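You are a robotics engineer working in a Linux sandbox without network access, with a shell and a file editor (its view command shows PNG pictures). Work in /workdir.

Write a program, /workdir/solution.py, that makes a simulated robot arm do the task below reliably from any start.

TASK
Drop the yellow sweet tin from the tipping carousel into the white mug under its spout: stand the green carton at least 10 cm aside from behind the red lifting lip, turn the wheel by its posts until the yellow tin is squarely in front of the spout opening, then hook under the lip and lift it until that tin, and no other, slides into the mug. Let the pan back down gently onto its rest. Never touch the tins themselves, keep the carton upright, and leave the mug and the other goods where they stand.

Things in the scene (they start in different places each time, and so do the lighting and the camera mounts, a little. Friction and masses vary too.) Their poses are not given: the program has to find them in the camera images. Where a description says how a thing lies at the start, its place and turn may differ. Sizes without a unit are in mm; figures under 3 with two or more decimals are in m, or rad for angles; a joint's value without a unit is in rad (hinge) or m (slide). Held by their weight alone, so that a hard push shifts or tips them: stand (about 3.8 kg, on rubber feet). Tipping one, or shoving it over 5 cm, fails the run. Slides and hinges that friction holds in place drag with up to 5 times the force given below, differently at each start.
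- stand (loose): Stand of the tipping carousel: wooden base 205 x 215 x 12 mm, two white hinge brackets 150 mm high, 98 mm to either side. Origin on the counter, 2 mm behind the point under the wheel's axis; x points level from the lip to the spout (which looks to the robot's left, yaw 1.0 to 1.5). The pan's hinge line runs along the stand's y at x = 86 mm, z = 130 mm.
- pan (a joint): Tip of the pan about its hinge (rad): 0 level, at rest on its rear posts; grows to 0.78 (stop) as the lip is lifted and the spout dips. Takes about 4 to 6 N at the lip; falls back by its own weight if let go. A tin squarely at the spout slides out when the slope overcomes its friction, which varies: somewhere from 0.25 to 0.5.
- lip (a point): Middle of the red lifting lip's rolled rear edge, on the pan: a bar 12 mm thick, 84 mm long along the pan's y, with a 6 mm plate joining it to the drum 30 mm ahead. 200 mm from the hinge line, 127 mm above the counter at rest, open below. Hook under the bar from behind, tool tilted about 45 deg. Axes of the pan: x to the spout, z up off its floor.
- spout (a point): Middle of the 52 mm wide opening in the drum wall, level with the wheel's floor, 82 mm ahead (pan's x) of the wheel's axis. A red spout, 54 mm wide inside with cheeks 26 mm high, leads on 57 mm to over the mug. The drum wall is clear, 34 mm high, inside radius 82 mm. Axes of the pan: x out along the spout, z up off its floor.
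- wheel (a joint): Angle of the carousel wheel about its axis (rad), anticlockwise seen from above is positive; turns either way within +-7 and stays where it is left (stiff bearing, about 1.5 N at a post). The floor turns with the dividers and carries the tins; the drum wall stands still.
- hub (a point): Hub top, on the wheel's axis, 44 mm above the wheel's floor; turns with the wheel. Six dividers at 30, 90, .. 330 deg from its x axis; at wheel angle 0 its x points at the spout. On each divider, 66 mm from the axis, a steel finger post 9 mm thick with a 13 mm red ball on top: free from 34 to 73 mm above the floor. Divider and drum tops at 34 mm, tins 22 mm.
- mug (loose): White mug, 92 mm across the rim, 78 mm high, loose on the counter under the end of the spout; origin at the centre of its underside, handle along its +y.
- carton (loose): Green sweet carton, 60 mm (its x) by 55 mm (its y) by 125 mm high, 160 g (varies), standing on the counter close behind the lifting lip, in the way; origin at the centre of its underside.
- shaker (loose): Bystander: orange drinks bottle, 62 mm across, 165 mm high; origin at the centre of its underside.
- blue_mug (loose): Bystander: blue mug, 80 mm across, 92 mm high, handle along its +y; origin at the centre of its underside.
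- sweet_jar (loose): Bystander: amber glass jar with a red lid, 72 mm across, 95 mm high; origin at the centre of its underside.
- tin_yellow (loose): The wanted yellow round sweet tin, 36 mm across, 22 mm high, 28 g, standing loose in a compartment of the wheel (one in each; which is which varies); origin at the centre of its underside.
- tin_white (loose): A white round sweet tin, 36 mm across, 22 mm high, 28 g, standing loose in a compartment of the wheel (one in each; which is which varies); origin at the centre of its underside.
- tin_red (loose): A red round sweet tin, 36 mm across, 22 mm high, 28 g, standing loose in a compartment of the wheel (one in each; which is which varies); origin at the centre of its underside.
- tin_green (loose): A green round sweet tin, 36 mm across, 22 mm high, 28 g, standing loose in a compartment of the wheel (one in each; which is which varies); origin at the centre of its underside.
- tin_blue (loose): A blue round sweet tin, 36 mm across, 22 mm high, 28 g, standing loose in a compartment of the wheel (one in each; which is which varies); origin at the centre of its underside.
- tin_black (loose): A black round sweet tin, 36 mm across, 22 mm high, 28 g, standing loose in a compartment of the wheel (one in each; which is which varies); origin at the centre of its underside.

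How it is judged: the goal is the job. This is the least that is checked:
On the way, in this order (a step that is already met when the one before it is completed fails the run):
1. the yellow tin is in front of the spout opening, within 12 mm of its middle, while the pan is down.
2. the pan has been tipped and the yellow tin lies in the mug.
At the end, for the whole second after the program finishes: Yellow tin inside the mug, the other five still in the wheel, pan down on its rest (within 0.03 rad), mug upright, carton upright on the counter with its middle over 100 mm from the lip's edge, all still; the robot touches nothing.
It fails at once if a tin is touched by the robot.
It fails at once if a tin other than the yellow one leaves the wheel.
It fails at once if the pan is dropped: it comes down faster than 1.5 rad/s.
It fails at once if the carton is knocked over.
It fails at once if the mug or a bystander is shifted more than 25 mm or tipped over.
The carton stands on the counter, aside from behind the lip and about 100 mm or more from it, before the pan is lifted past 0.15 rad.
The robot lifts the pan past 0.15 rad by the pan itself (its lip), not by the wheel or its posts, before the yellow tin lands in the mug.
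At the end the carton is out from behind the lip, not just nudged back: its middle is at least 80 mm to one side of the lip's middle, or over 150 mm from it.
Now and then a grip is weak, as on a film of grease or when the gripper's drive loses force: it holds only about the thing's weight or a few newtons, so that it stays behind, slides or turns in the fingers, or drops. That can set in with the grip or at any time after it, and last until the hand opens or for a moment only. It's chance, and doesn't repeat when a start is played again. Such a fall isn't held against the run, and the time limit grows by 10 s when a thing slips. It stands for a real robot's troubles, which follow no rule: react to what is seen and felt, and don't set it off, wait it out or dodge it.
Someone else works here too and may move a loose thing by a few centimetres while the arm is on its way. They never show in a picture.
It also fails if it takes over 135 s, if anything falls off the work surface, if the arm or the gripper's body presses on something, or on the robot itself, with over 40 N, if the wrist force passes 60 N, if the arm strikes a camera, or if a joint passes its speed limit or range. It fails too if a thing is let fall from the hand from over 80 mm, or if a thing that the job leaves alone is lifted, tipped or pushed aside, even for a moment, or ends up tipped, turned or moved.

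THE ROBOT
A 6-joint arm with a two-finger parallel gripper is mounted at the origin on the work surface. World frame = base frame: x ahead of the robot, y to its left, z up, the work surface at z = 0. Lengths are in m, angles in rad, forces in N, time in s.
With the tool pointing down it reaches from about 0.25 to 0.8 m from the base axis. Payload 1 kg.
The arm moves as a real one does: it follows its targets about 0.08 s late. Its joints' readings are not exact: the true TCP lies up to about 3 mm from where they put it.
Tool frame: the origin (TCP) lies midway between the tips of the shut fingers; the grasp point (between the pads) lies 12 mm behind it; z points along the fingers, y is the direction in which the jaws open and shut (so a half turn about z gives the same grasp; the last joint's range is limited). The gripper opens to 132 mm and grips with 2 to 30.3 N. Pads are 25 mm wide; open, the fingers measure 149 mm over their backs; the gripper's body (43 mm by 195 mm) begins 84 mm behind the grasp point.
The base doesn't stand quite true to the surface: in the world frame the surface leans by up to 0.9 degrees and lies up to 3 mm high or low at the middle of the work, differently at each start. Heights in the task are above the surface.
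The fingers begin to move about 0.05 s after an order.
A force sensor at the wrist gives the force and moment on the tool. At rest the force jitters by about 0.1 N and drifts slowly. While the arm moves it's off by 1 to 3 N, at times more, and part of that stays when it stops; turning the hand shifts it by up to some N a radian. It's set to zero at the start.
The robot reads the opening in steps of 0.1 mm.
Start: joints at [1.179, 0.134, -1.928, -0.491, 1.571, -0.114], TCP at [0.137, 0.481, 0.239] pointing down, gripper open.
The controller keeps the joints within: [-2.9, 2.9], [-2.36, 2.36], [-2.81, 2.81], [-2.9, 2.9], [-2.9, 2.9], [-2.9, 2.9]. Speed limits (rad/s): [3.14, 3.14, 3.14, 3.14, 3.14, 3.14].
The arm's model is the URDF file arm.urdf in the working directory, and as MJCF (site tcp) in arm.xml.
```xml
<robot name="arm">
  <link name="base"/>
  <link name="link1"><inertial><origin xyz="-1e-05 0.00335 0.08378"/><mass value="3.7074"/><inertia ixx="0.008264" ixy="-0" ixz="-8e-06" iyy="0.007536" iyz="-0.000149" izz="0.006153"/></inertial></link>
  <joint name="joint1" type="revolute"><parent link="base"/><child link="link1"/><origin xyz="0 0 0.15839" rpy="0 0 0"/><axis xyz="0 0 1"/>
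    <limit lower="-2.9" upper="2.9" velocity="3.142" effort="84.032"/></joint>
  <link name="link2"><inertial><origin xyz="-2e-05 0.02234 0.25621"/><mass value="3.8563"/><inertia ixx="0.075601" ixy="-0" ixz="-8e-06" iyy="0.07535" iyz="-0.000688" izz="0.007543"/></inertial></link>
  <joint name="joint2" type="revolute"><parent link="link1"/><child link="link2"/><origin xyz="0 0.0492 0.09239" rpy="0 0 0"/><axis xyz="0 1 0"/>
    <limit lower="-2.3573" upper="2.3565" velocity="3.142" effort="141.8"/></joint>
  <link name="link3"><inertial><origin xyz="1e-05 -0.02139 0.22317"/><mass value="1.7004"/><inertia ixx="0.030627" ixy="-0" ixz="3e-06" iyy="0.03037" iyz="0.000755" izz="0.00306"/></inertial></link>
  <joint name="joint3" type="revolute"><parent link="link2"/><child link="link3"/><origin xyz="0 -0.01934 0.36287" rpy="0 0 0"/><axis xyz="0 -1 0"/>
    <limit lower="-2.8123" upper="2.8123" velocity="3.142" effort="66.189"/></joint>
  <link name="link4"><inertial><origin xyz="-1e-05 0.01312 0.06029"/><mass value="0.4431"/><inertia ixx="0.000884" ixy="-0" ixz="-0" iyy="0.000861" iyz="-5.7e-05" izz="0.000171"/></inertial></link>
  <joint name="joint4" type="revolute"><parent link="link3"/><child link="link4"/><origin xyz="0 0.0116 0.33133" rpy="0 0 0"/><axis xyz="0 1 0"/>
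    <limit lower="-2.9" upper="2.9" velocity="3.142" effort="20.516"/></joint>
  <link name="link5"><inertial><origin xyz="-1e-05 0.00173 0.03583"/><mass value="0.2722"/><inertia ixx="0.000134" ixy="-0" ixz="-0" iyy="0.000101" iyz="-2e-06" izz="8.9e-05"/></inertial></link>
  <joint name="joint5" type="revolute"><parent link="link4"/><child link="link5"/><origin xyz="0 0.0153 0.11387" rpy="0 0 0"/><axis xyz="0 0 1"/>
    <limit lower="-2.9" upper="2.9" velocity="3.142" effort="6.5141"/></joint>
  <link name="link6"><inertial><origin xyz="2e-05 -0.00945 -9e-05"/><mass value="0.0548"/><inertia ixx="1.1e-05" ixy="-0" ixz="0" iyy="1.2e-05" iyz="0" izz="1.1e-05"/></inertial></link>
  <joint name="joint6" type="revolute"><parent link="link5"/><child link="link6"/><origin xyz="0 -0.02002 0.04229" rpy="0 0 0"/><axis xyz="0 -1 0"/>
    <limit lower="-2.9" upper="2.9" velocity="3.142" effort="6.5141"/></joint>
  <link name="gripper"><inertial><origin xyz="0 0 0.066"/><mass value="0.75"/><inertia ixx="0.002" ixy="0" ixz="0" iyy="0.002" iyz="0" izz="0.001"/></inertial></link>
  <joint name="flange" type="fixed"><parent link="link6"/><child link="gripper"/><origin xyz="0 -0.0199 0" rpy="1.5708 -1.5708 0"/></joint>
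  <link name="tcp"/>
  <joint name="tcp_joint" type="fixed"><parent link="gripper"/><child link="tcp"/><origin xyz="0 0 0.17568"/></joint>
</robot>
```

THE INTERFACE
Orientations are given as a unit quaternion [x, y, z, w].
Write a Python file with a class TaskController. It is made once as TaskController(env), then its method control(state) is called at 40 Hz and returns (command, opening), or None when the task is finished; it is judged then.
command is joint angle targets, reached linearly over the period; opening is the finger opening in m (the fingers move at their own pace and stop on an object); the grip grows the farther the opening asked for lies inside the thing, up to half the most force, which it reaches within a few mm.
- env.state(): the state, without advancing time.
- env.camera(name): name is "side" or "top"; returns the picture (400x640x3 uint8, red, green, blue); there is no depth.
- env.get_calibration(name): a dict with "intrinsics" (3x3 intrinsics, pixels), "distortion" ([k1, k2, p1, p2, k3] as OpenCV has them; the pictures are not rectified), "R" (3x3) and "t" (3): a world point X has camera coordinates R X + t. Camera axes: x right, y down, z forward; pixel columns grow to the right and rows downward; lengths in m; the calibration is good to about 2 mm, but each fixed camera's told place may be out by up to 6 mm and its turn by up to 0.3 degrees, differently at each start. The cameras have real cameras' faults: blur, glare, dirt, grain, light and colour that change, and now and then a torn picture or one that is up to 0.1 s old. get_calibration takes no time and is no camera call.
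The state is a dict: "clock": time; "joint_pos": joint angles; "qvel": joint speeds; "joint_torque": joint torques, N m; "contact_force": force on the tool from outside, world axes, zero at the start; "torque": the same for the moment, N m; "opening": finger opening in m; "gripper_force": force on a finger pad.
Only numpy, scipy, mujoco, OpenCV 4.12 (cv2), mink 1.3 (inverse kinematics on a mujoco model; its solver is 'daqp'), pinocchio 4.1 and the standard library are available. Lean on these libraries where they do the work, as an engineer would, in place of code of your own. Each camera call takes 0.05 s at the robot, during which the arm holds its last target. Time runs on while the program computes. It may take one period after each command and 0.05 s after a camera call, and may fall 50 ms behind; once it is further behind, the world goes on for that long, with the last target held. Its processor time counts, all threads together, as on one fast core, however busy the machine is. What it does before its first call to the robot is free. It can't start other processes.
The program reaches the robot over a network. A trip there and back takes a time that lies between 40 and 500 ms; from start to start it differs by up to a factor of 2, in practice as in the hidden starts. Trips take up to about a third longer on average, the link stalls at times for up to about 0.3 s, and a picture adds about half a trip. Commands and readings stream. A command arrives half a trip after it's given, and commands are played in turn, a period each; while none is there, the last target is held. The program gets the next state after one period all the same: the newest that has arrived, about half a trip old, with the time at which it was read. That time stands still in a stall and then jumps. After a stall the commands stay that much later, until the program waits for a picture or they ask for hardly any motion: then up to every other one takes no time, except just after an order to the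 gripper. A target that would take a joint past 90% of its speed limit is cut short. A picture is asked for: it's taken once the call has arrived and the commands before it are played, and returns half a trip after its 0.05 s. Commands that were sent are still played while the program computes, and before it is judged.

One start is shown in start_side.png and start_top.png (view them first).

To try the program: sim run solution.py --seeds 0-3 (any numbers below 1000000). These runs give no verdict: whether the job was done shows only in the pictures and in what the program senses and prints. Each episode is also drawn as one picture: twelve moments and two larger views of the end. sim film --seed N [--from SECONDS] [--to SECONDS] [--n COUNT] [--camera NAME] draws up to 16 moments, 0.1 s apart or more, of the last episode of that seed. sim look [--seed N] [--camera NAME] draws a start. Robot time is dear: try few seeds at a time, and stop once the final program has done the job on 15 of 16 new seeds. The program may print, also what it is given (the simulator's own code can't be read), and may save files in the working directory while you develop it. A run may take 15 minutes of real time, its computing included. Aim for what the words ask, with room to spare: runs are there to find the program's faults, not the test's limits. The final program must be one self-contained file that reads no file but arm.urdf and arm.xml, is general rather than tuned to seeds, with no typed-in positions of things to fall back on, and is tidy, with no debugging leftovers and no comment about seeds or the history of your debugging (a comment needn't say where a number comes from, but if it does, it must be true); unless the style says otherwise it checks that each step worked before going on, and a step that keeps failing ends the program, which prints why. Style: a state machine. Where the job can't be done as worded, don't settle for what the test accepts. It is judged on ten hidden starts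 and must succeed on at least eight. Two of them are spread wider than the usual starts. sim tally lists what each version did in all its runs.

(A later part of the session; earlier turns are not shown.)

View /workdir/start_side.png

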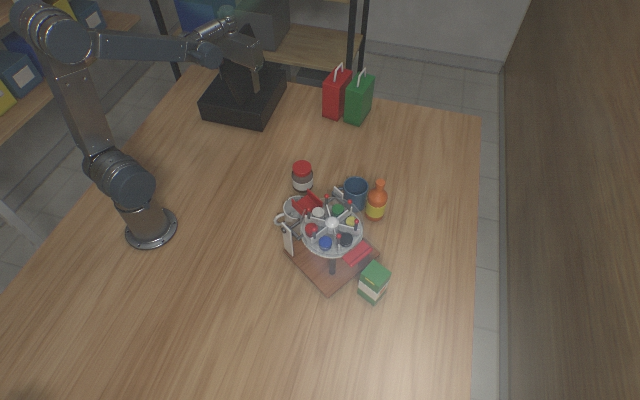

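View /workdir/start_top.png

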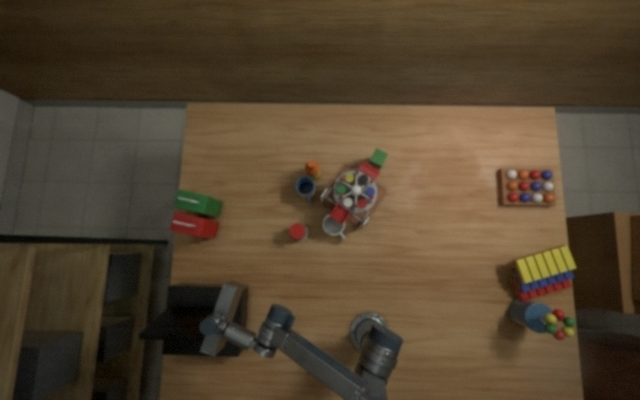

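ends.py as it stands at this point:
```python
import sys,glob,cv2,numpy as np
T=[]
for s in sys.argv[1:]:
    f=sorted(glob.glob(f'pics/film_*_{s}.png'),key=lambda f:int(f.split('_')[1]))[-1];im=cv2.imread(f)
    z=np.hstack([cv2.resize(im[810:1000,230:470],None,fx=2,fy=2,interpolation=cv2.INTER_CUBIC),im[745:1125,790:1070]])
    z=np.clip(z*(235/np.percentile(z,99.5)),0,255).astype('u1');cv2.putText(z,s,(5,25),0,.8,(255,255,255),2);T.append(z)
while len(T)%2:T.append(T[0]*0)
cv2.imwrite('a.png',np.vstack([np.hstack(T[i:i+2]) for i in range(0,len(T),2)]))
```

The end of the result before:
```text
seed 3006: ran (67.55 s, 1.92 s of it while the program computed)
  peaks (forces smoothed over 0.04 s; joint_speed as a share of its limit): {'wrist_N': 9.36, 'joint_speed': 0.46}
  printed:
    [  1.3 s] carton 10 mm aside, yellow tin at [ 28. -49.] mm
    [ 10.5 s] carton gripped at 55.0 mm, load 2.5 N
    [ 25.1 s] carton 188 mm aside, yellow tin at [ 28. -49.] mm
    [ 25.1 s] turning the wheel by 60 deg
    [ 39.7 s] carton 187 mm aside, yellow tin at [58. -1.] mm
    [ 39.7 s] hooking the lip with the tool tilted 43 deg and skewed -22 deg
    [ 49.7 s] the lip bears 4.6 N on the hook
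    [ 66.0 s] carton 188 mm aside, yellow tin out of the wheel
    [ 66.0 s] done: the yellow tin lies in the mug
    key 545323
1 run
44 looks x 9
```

```bash
cd /workdir; python - <<'E'
import ast,re
s=open('solution.py').read();t=ast.parse(s)
names={n.name for n in ast.walk(t) if isinstance(n,(ast.FunctionDef,ast.ClassDef))}|{n.id for n in ast.walk(t) if isinstance(n,ast.Name) and isinstance(n.ctx,ast.Store)}|{a.asname or a.name for n in ast.walk(t) if isinstance(n,(ast.Import,ast.ImportFrom)) for a in n.names}
print('unused',[n for n in names if len(re.findall(r'\b'+n+r'\b',s))<2],len(s.splitlines()))
E
grep -n -i -E "seed|debug" solution.py | grep '#'; md5sum solution.py
sim run solution.py --seeds 5000-5007 > f1.log; grep -v -E "drawn|printed" f1.log; python ends.py $(seq 5000 5007)
```

View /workdir/a.png

```text
unused ['TaskController'] 1140
31df598a2e315db32c3250bd0f10f4dd  solution.py
seed 5000: ran (70.67 s, 1.95 s of it while the program computed)
  peaks (forces smoothed over 0.04 s; joint_speed as a share of its limit): {'wrist_N': 7.85, 'joint_speed': 0.45}
    [  1.5 s] carton 8 mm aside, yellow tin at [-28. -47.] mm
    [ 11.1 s] carton gripped at 55.0 mm, load 1.5 N
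    [ 26.1 s] carton 179 mm aside, yellow tin at [-28. -48.] mm
    [ 26.1 s] turning the wheel by 120 deg
    [ 42.8 s] carton 179 mm aside, yellow tin at [56.  1.] mm
    [ 42.8 s] hooking the lip with the tool tilted 45 deg and skewed 0 deg
    [ 52.7 s] the lip bears 4.3 N on the hook
    [ 69.0 s] carton 180 mm aside, yellow tin out of the wheel
    [ 69.0 s] done: the yellow tin lies in the mug
seed 5001: ran (71.38 s, 1.99 s of it while the program computed)
  peaks (forces smoothed over 0.04 s; joint_speed as a share of its limit): {'wrist_N': 7.46, 'joint_speed': 0.48}
    [  1.6 s] carton 5 mm aside, yellow tin at [ 30. -48.] mm
    [ 11.5 s] carton gripped at 55.1 mm, load 1.8 N
    [ 26.7 s] carton 181 mm aside, yellow tin at [ 30. -48.] mm
    [ 26.7 s] turning the wheel by 58 deg
    [ 42.2 s] carton 181 mm aside, yellow tin at [57. -2.] mm
    [ 42.2 s] hooking the lip with the tool tilted 43 deg and skewed -22 deg
    [ 52.9 s] the lip bears 4.8 N on the hook
    [ 69.7 s] carton 181 mm aside, yellow tin out of the wheel
    [ 69.7 s] done: the yellow tin lies in the mug
seed 5002: ran (67.15 s, 2.16 s of it while the program computed)
  peaks (forces smoothed over 0.04 s; joint_speed as a share of its limit): {'wrist_N': 7.08, 'joint_speed': 0.45}
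    [  1.6 s] carton 9 mm aside, yellow tin at [28. 49.] mm
    [ 10.8 s] carton gripped at 55.0 mm, load 2.4 N
    [ 24.9 s] carton 182 mm aside, yellow tin at [28. 49.] mm
    [ 24.9 s] turning the wheel by -60 deg
    [ 39.6 s] carton 182 mm aside, yellow tin at [58. -3.] mm
    [ 39.6 s] hooking the lip with the tool tilted 45 deg and skewed 0 deg
    [ 49.5 s] the lip bears 3.6 N on the hook
    [ 65.5 s] carton 183 mm aside, yellow tin out of the wheel
    [ 65.5 s] finished: the yellow tin has gone down the spout, but cannot be seen in the mug
seed 5003: ran (69.93 s, 2.15 s of it while the program computed)
  peaks (forces smoothed over 0.04 s; joint_speed as a share of its limit): {'wrist_N': 9.14, 'joint_speed': 0.46}
    [  1.6 s] carton 9 mm aside, yellow tin at [28. 51.] mm
    [ 11.2 s] carton gripped at 55.0 mm, load 2.4 N
    [ 26.4 s] carton 184 mm aside, yellow tin at [28. 51.] mm
    [ 26.4 s] turning the wheel by -61 deg
    [ 41.6 s] carton 185 mm aside, yellow tin at [57. -0.] mm
    [ 41.6 s] hooking the lip with the tool tilted 41 deg and skewed -30 deg
    [ 51.6 s] the lip bears 4.0 N on the hook
    [ 68.3 s] carton 184 mm aside, yellow tin out of the wheel
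    [ 68.3 s] done: the yellow tin lies in the mug
seed 5004: ran (70.52 s, 2.39 s of it while the program computed)
  peaks (forces smoothed over 0.04 s; joint_speed as a share of its limit): {'wrist_N': 7.43, 'joint_speed': 0.45}
    [  1.6 s] carton 0 mm aside, yellow tin at [-30. -49.] mm
    [ 11.0 s] carton gripped at 55.1 mm, load 2.2 N
    [ 25.9 s] carton 181 mm aside, yellow tin at [-30. -49.] mm
    [ 25.9 s] turning the wheel by 121 deg
    [ 42.3 s] carton 181 mm aside, yellow tin at [57.  0.] mm
    [ 42.3 s] hooking the lip with the tool tilted 45 deg and skewed 0 deg
    [ 52.2 s] the lip bears 5.4 N on the hook
    [ 68.9 s] carton 180 mm aside, yellow tin out of the wheel
    [ 68.9 s] done: the yellow tin lies in the mug
seed 5005: ran (64.82 s, 1.97 s of it while the program computed)
  peaks (forces smoothed over 0.04 s; joint_speed as a share of its limit): {'wrist_N': 8.87, 'joint_speed': 0.45}
    [  1.2 s] carton 17 mm aside, yellow tin at [ 30. -48.] mm
    [  9.8 s] carton gripped at 55.0 mm, load 2.2 N
    [ 23.7 s] carton 183 mm aside, yellow tin at [ 29. -48.] mm
    [ 23.7 s] turning the wheel by 58 deg
    [ 37.3 s] carton 183 mm aside, yellow tin at [57.  0.] mm
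    [ 37.3 s] hooking the lip with the tool tilted 45 deg and skewed -12 deg
    [ 47.4 s] the lip bears 4.8 N on the hook
    [ 63.3 s] carton 184 mm aside, yellow tin out of the wheel
    [ 63.3 s] done: the yellow tin lies in the mug
seed 5006: ran (64.01 s, 2.01 s of it while the program computed)
  peaks (forces smoothed over 0.04 s; joint_speed as a share of its limit): {'wrist_N': 7.84, 'joint_speed': 0.45}
    [  1.3 s] carton 7 mm aside, yellow tin at [27. 50.] mm
    [  9.9 s] carton gripped at 55.1 mm, load 1.5 N
    [ 23.3 s] carton 183 mm aside, yellow tin at [27. 50.] mm
    [ 23.3 s] turning the wheel by -62 deg
    [ 37.1 s] carton 182 mm aside, yellow tin at [56. -4.] mm
    [ 37.1 s] hooking the lip with the tool tilted 45 deg and skewed 0 deg
    [ 46.5 s] the lip bears 4.1 N on the hook
    [ 62.5 s] carton 182 mm aside, yellow tin out of the wheel
    [ 62.5 s] done: the yellow tin lies in the mug
seed 5007: ran (69.23 s, 1.94 s of it while the program computed)
  peaks (forces smoothed over 0.04 s; joint_speed as a share of its limit): {'wrist_N': 8.56, 'joint_speed': 0.48}
    [  1.3 s] carton 1 mm aside, yellow tin at [-59.   2.] mm
    [ 10.3 s] carton gripped at 55.0 mm, load 2.4 N
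    [ 24.4 s] carton 183 mm aside, yellow tin at [-59.   2.] mm
    [ 24.4 s] turning the wheel by -178 deg
    [ 41.6 s] carton 183 mm aside, yellow tin at [57.  1.] mm
    [ 41.6 s] hooking the lip with the tool tilted 41 deg and skewed -30 deg
    [ 51.8 s] the lip bears 4.8 N on the hook
    [ 67.7 s] carton 183 mm aside, yellow tin out of the wheel
    [ 67.7 s] done: the yellow tin lies in the mug
8 run
```

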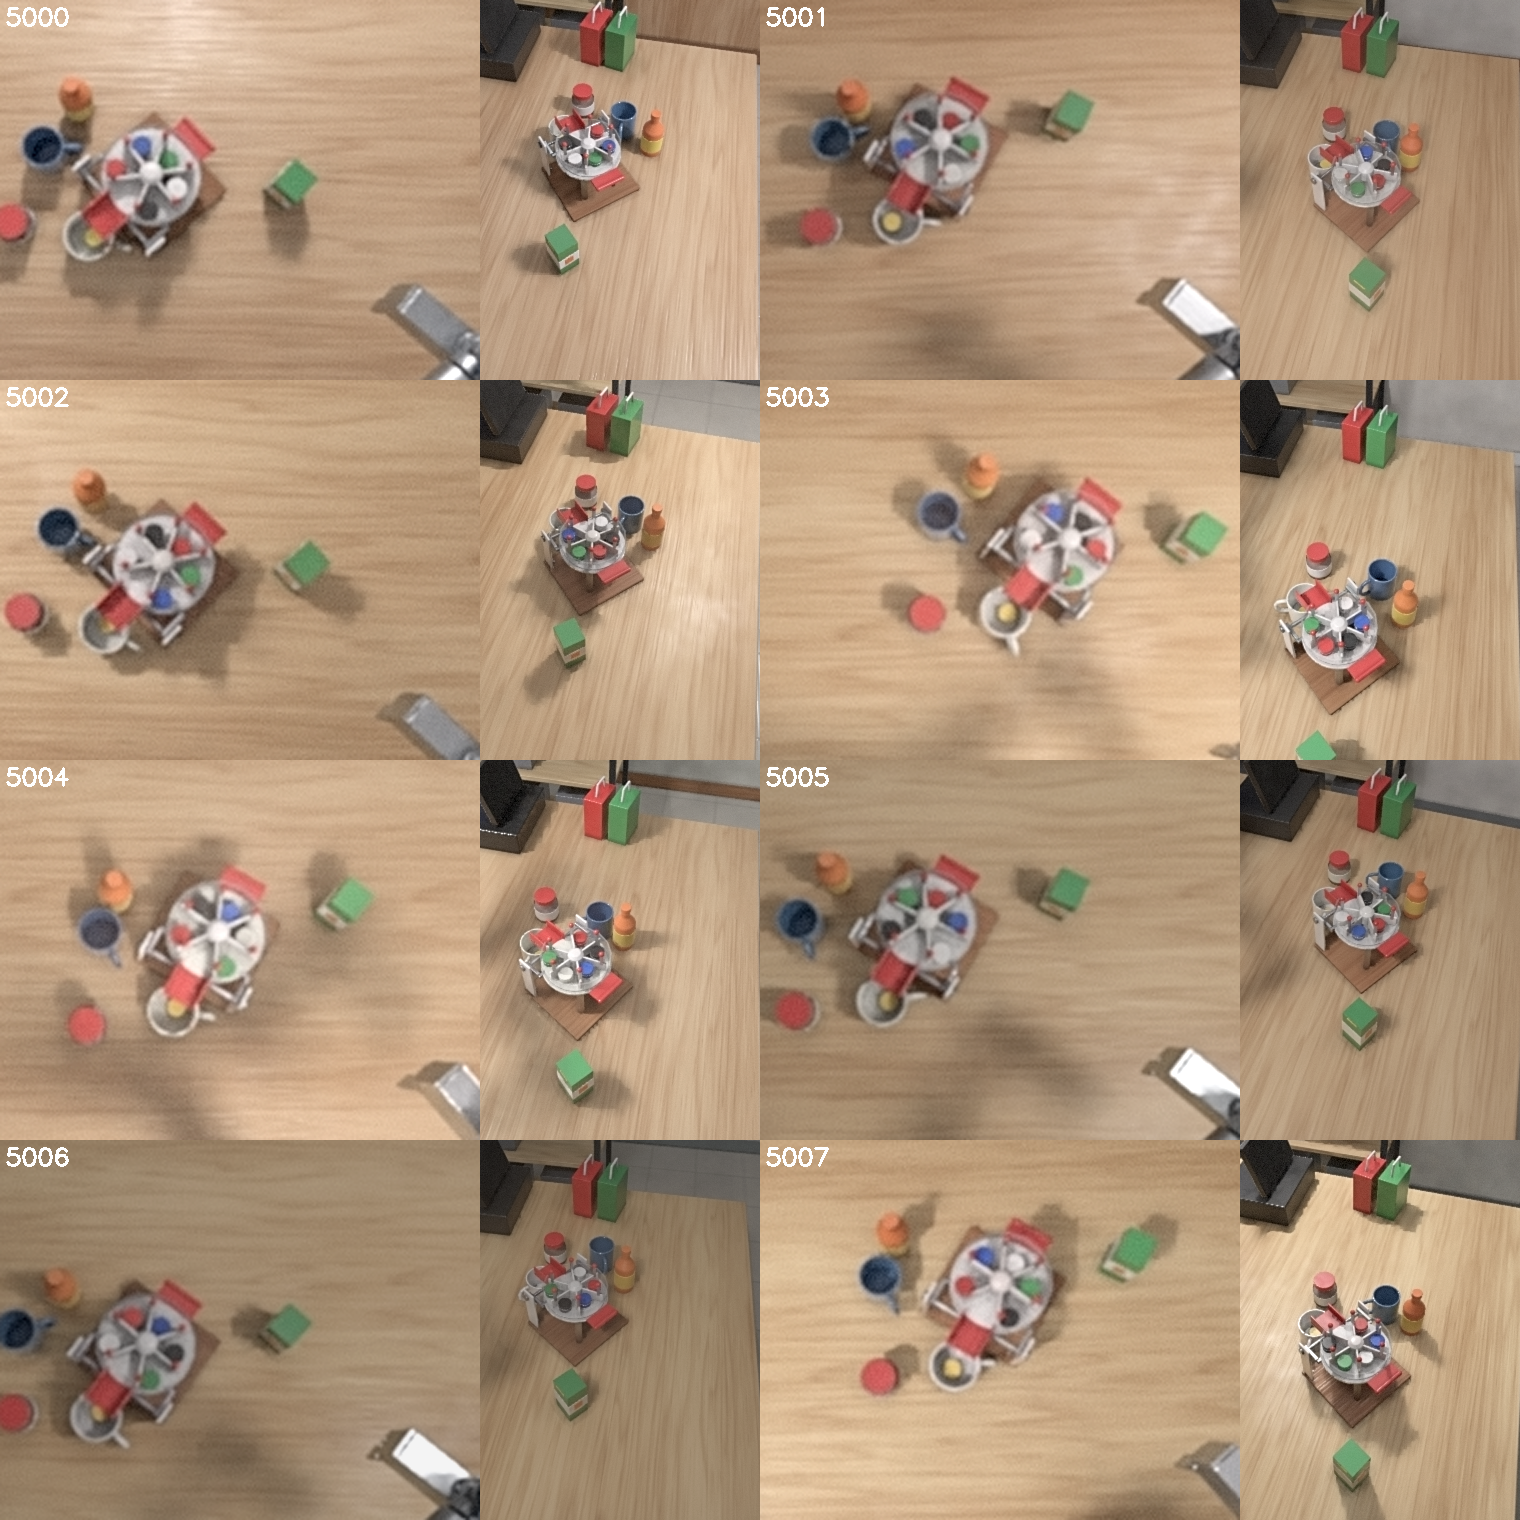

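```bash
cd /workdir; grep -E "^\s*(def|class) " solution.py | sed 's/(.*//' | sort | uniq -d; sim run solution.py --seeds 5008-5015 > f2.log; grep -v -E "drawn|printed" f2.log; python ends.py $(seq 5008 5015)
```

View /workdir/a.png

```text
    def __init__
    def frames
    def plan
    def region
seed 5008: ran (82.68 s, 2.8 s of it while the program computed)
  peaks (forces smoothed over 0.04 s; joint_speed as a share of its limit): {'wrist_N': 6.62, 'joint_speed': 0.47}
    [  1.5 s] carton 1 mm aside, yellow tin at [-59.  -2.] mm
    [ 10.6 s] carton gripped at 55.0 mm, load 2.0 N
    [ 24.9 s] carton 185 mm aside, yellow tin at [-59.  -1.] mm
    [ 24.9 s] turning the wheel by 179 deg
    [ 42.6 s] carton 186 mm aside, yellow tin at [56. -7.] mm
    [ 42.6 s] turning the wheel by 7 deg
    [ 55.5 s] carton 186 mm aside, yellow tin at [56. -1.] mm
    [ 55.5 s] hooking the lip with the tool tilted 43 deg and skewed -22 deg
    [ 65.0 s] the lip bears 4.4 N on the hook
    [ 81.1 s] carton 185 mm aside, yellow tin out of the wheel
    [ 81.1 s] done: the yellow tin lies in the mug
seed 5009: ran (67.11 s, 1.93 s of it while the program computed)
  peaks (forces smoothed over 0.04 s; joint_speed as a share of its limit): {'wrist_N': 11.78, 'joint_speed': 0.45}
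    [  1.2 s] carton 6 mm aside, yellow tin at [-28. -50.] mm
    [ 10.0 s] carton gripped at 55.0 mm, load 2.0 N
    [ 24.0 s] carton 181 mm aside, yellow tin at [-28. -50.] mm
    [ 24.0 s] turning the wheel by 120 deg
    [ 40.0 s] carton 180 mm aside, yellow tin at [58.  3.] mm
    [ 40.0 s] hooking the lip with the tool tilted 45 deg and skewed 0 deg
    [ 49.7 s] the lip bears 3.9 N on the hook
    [ 65.5 s] carton 180 mm aside, yellow tin out of the wheel
    [ 65.5 s] done: the yellow tin lies in the mug
seed 5010: ran (67.91 s, 2.12 s of it while the program computed)
  peaks (forces smoothed over 0.04 s; joint_speed as a share of its limit): {'wrist_N': 12.22, 'joint_speed': 0.45}
    [  1.6 s] carton 15 mm aside, yellow tin at [ 30. -48.] mm
    [ 10.9 s] carton gripped at 55.0 mm, load 1.7 N
    [ 25.1 s] carton 184 mm aside, yellow tin at [ 30. -48.] mm
    [ 25.1 s] turning the wheel by 58 deg
    [ 39.7 s] carton 183 mm aside, yellow tin at [57. -3.] mm
    [ 39.7 s] hooking the lip with the tool tilted 45 deg and skewed 0 deg
    [ 49.8 s] the lip bears 4.5 N on the hook
    [ 66.3 s] carton 184 mm aside, yellow tin out of the wheel
    [ 66.3 s] done: the yellow tin lies in the mug
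seed 5011: ran (69.25 s, 1.82 s of it while the program computed)
  peaks (forces smoothed over 0.04 s; joint_speed as a share of its limit): {'wrist_N': 11.84, 'joint_speed': 0.45}
    [  1.5 s] carton 1 mm aside, yellow tin at [-27. -50.] mm
    [ 10.8 s] carton gripped at 55.1 mm, load 2.3 N
    [ 25.2 s] carton 181 mm aside, yellow tin at [-28. -49.] mm
    [ 25.2 s] turning the wheel by 119 deg
    [ 41.6 s] carton 181 mm aside, yellow tin at [57.  1.] mm
    [ 41.6 s] hooking the lip with the tool tilted 45 deg and skewed 0 deg
    [ 51.5 s] the lip bears 4.1 N on the hook
    [ 67.6 s] carton 180 mm aside, yellow tin out of the wheel
    [ 67.6 s] done: the yellow tin lies in the mug
seed 5012: ran (74.46 s, 2.21 s of it while the program computed)
  peaks (forces smoothed over 0.04 s; joint_speed as a share of its limit): {'wrist_N': 7.93, 'joint_speed': 0.45}
    [  1.7 s] carton 5 mm aside, yellow tin at [-28. -50.] mm
    [ 11.4 s] carton gripped at 55.0 mm, load 2.2 N
    [ 27.5 s] carton 180 mm aside, yellow tin at [-28. -50.] mm
    [ 27.5 s] turning the wheel by 119 deg
    [ 45.4 s] carton 179 mm aside, yellow tin at [58.  1.] mm
    [ 45.4 s] hooking the lip with the tool tilted 45 deg and skewed 0 deg
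    [ 56.1 s] the lip bears 4.6 N on the hook
    [ 72.6 s] carton 179 mm aside, yellow tin out of the wheel
    [ 72.6 s] finished: the yellow tin has gone down the spout, but cannot be seen in the mug
seed 5013: ran (67.86 s, 2.02 s of it while the program computed)
  peaks (forces smoothed over 0.04 s; joint_speed as a share of its limit): {'wrist_N': 7.71, 'joint_speed': 0.45}
    [  1.2 s] carton 14 mm aside, yellow tin at [-58.   1.] mm
    [ 10.0 s] carton gripped at 55.2 mm, load 1.6 N
    [ 23.4 s] carton 181 mm aside, yellow tin at [-58.   0.] mm
    [ 23.4 s] turning the wheel by -180 deg
    [ 40.9 s] carton 181 mm aside, yellow tin at [57.  0.] mm
    [ 40.9 s] hooking the lip with the tool tilted 45 deg and skewed 0 deg
    [ 50.5 s] the lip bears 4.4 N on the hook
    [ 66.3 s] carton 182 mm aside, yellow tin out of the wheel
    [ 66.3 s] done: the yellow tin lies in the mug
seed 5014: ran (66.57 s, 2.36 s of it while the program computed)
  peaks (forces smoothed over 0.04 s; joint_speed as a share of its limit): {'wrist_N': 11.22, 'joint_speed': 0.45}
    [  1.2 s] carton 15 mm aside, yellow tin at [-28. -49.] mm
    [  9.9 s] carton gripped at 55.0 mm, load 2.3 N
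    [ 23.8 s] carton 186 mm aside, yellow tin at [-28. -49.] mm
    [ 23.8 s] turning the wheel by 120 deg
    [ 39.5 s] carton 185 mm aside, yellow tin at [58. -0.] mm
    [ 39.5 s] hooking the lip with the tool tilted 45 deg and skewed 0 deg
    [ 49.0 s] the lip bears 3.9 N on the hook
    [ 65.0 s] carton 185 mm aside, yellow tin out of the wheel
    [ 65.0 s] done: the yellow tin lies in the mug
seed 5015: ran (73.86 s, 2.16 s of it while the program computed)
  peaks (forces smoothed over 0.04 s; joint_speed as a share of its limit): {'wrist_N': 9.46, 'joint_speed': 0.45}
    [  1.6 s] carton 13 mm aside, yellow tin at [-60.  -1.] mm
    [ 11.1 s] carton gripped at 55.0 mm, load 2.4 N
    [ 25.8 s] carton 178 mm aside, yellow tin at [-59.  -1.] mm
    [ 25.8 s] turning the wheel by 179 deg
    [ 44.7 s] carton 178 mm aside, yellow tin at [57.  0.] mm
    [ 44.7 s] hooking the lip with the tool tilted 43 deg and skewed -22 deg
    [ 55.2 s] the lip bears 5.2 N on the hook
    [ 72.2 s] carton 178 mm aside, yellow tin out of the wheel
    [ 72.2 s] done: the yellow tin lies in the mug
8 run
```

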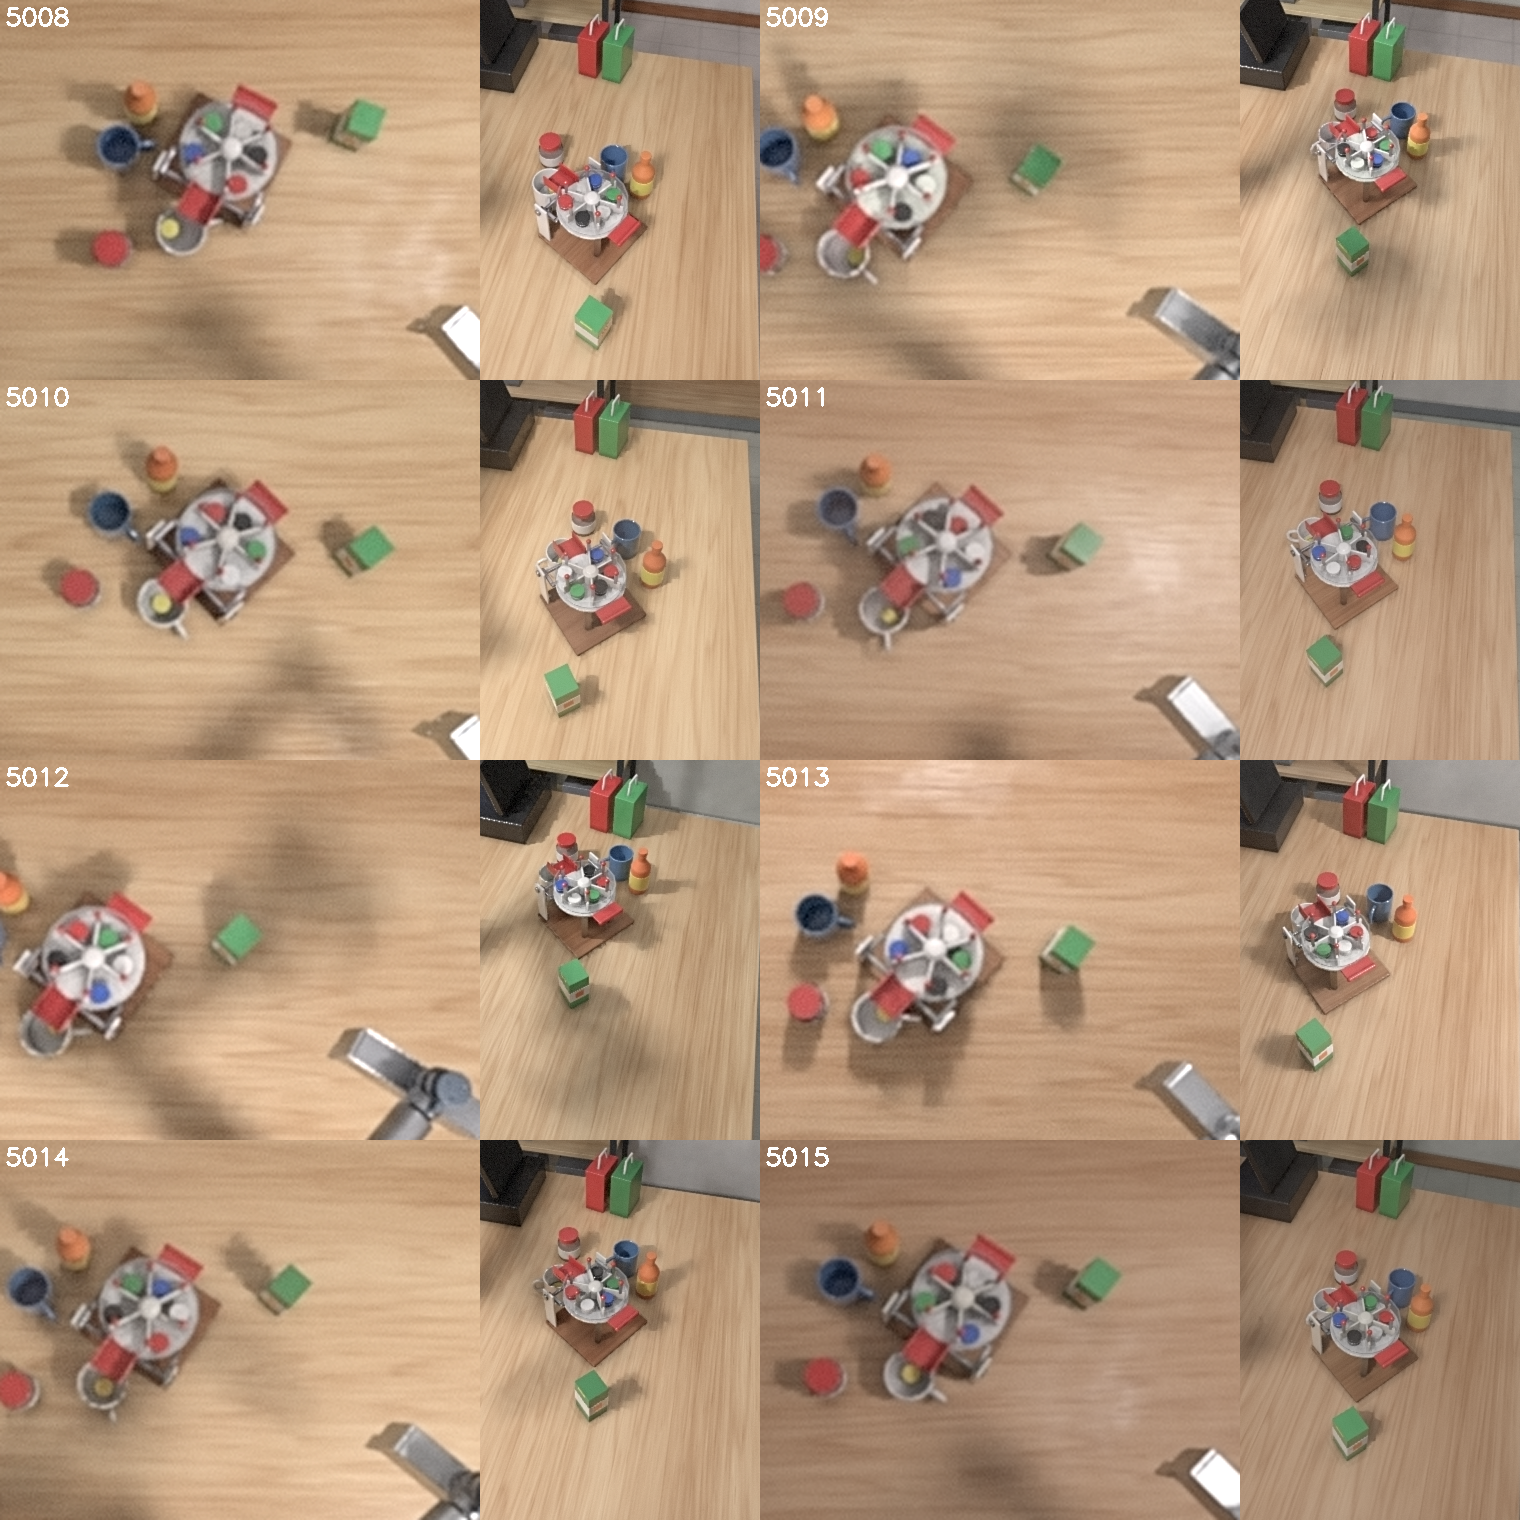

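```bash
cd /workdir; sim film --seed 5012 --from 58 --to 66 --n 6 --camera top; sim film --seed 5002 --from 51 --to 59 --n 6 --camera top; python - <<'E'
import cv2,glob,numpy as np
T=[]
for s,(x,y) in(('5012',(225,905)),('5002',(255,890))):
    im=cv2.imread(glob.glob(f'pics/film_*_{s}.png')[-1]);T.append(cv2.resize(im[y:y+70,x:x+70],(560,560),interpolation=cv2.INTER_CUBIC))
cv2.imwrite('a.png',np.hstack(T))
E
sim tally; md5sum solution.py
```

View /workdir/a.png

```text
picture: /workdir/pics/part_1_5012.png
picture: /workdir/pics/part_2_5002.png
version 1, grab.py: 1 runs, on seeds 0; peak wrist force 0 N, highest fall 0 mm, largest shift of a thing to be left alone 0 mm
version 2, grab.py: 15 runs, on seeds 1-15; peak wrist force 0 N, highest fall 0 mm, largest shift of a thing to be left alone 0 mm
version 3, dev.py: 1 runs, on seeds 0; peak wrist force 11 N, highest fall 56 mm, largest shift of a thing to be left alone 2 mm
version 4, dev.py: 4 runs, on seeds 1-4; peak wrist force 20 N, highest fall 61 mm, largest shift of a thing to be left alone 1 mm
version 5, dev.py: 6 runs, on seeds 100-105; peak wrist force 11 N, highest fall 58 mm, largest shift of a thing to be left alone 2 mm
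version 6, dev_inject.py: 1 runs, on seeds 106; peak wrist force 8 N, highest fall 53 mm, largest shift of a thing to be left alone 1 mm
version 7, solution.py: 8 runs, on seeds 2000-2007; peak wrist force 12 N, highest fall 62 mm, largest shift of a thing to be left alone 2 mm
version 8, dev.py: 1 runs, on seeds 2007; peak wrist force 8 N, highest fall 51 mm, largest shift of a thing to be left alone 0 mm
version 9, solution.py: 8 runs, on seeds 3000-3007; peak wrist force 14 N, highest fall 60 mm, largest shift of a thing to be left alone 2 mm
version 10, dev.py: 1 runs, on seeds 3006; peak wrist force 9 N, highest fall 49 mm, largest shift of a thing to be left alone 2 mm
version 11, solution.py as it stands: 16 runs, on seeds 5000-5015; peak wrist force 12 N, highest fall 62 mm, largest shift of a thing to be left alone 2 mm
31df598a2e315db32c3250bd0f10f4dd  solution.py
```

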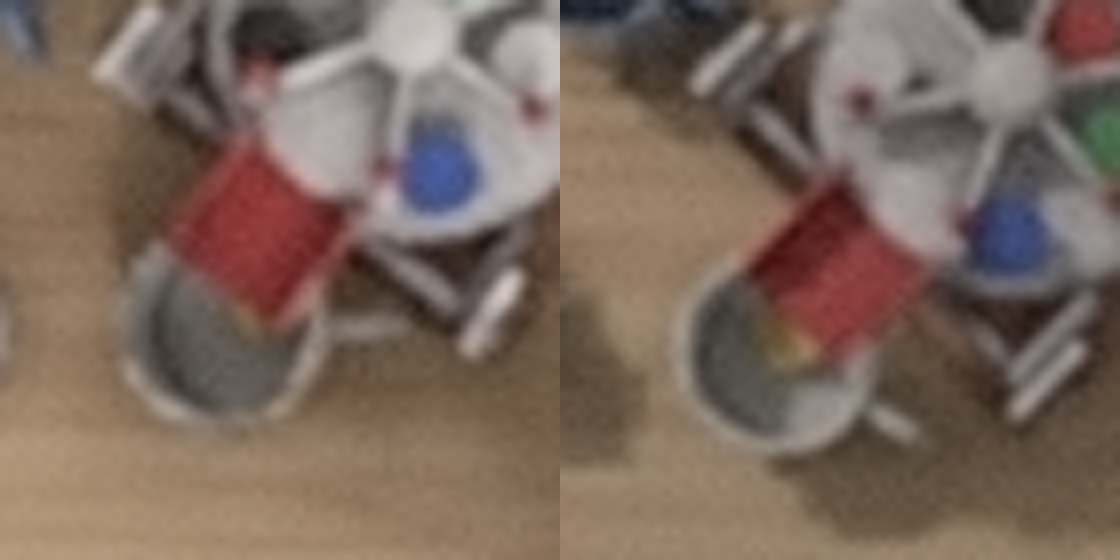

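View /workdir/pics/part_1_5012.png

```bash
cd /workdir; mkdir -p dev && mv t[0-9]*.py tune.py vis.py reach.py dry.py plot.py ends.py grab.py sdbg.py dev.py dev_inject.py devtail.py inject.py *.log res.pkl data a.png b.png c.png m_*.png z_*.png dev/; rm -rf __pycache__; ls; md5sum solution.py
```

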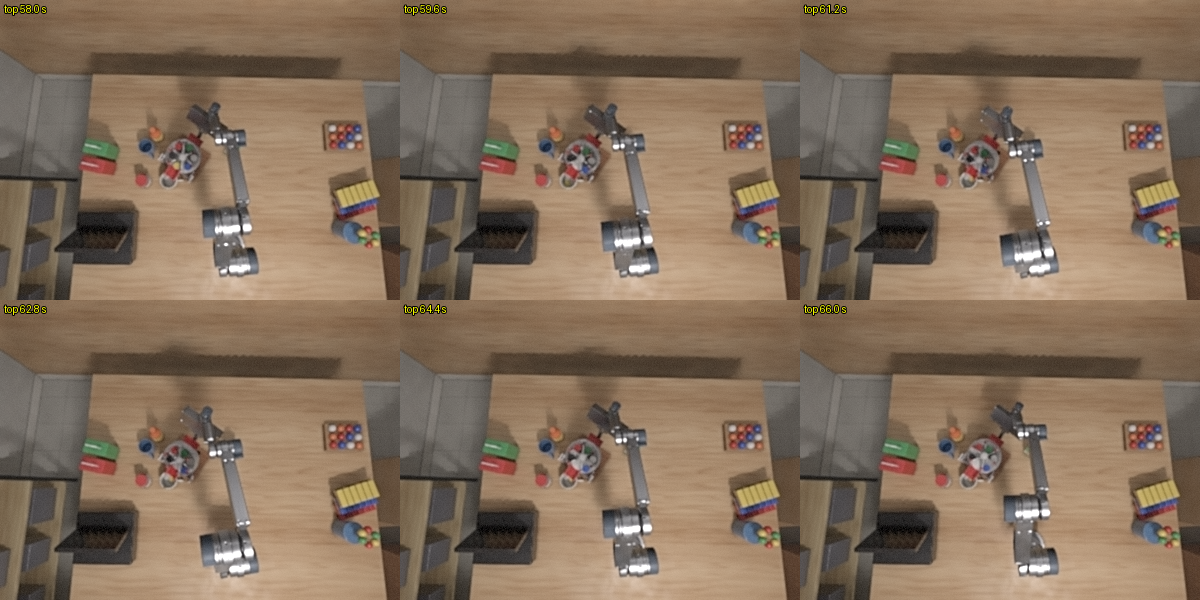

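```text
arm.urdf
arm.xml
dev
pics
solution.py
start_side.png
start_top.png
31df598a2e315db32c3250bd0f10f4dd  solution.py
```

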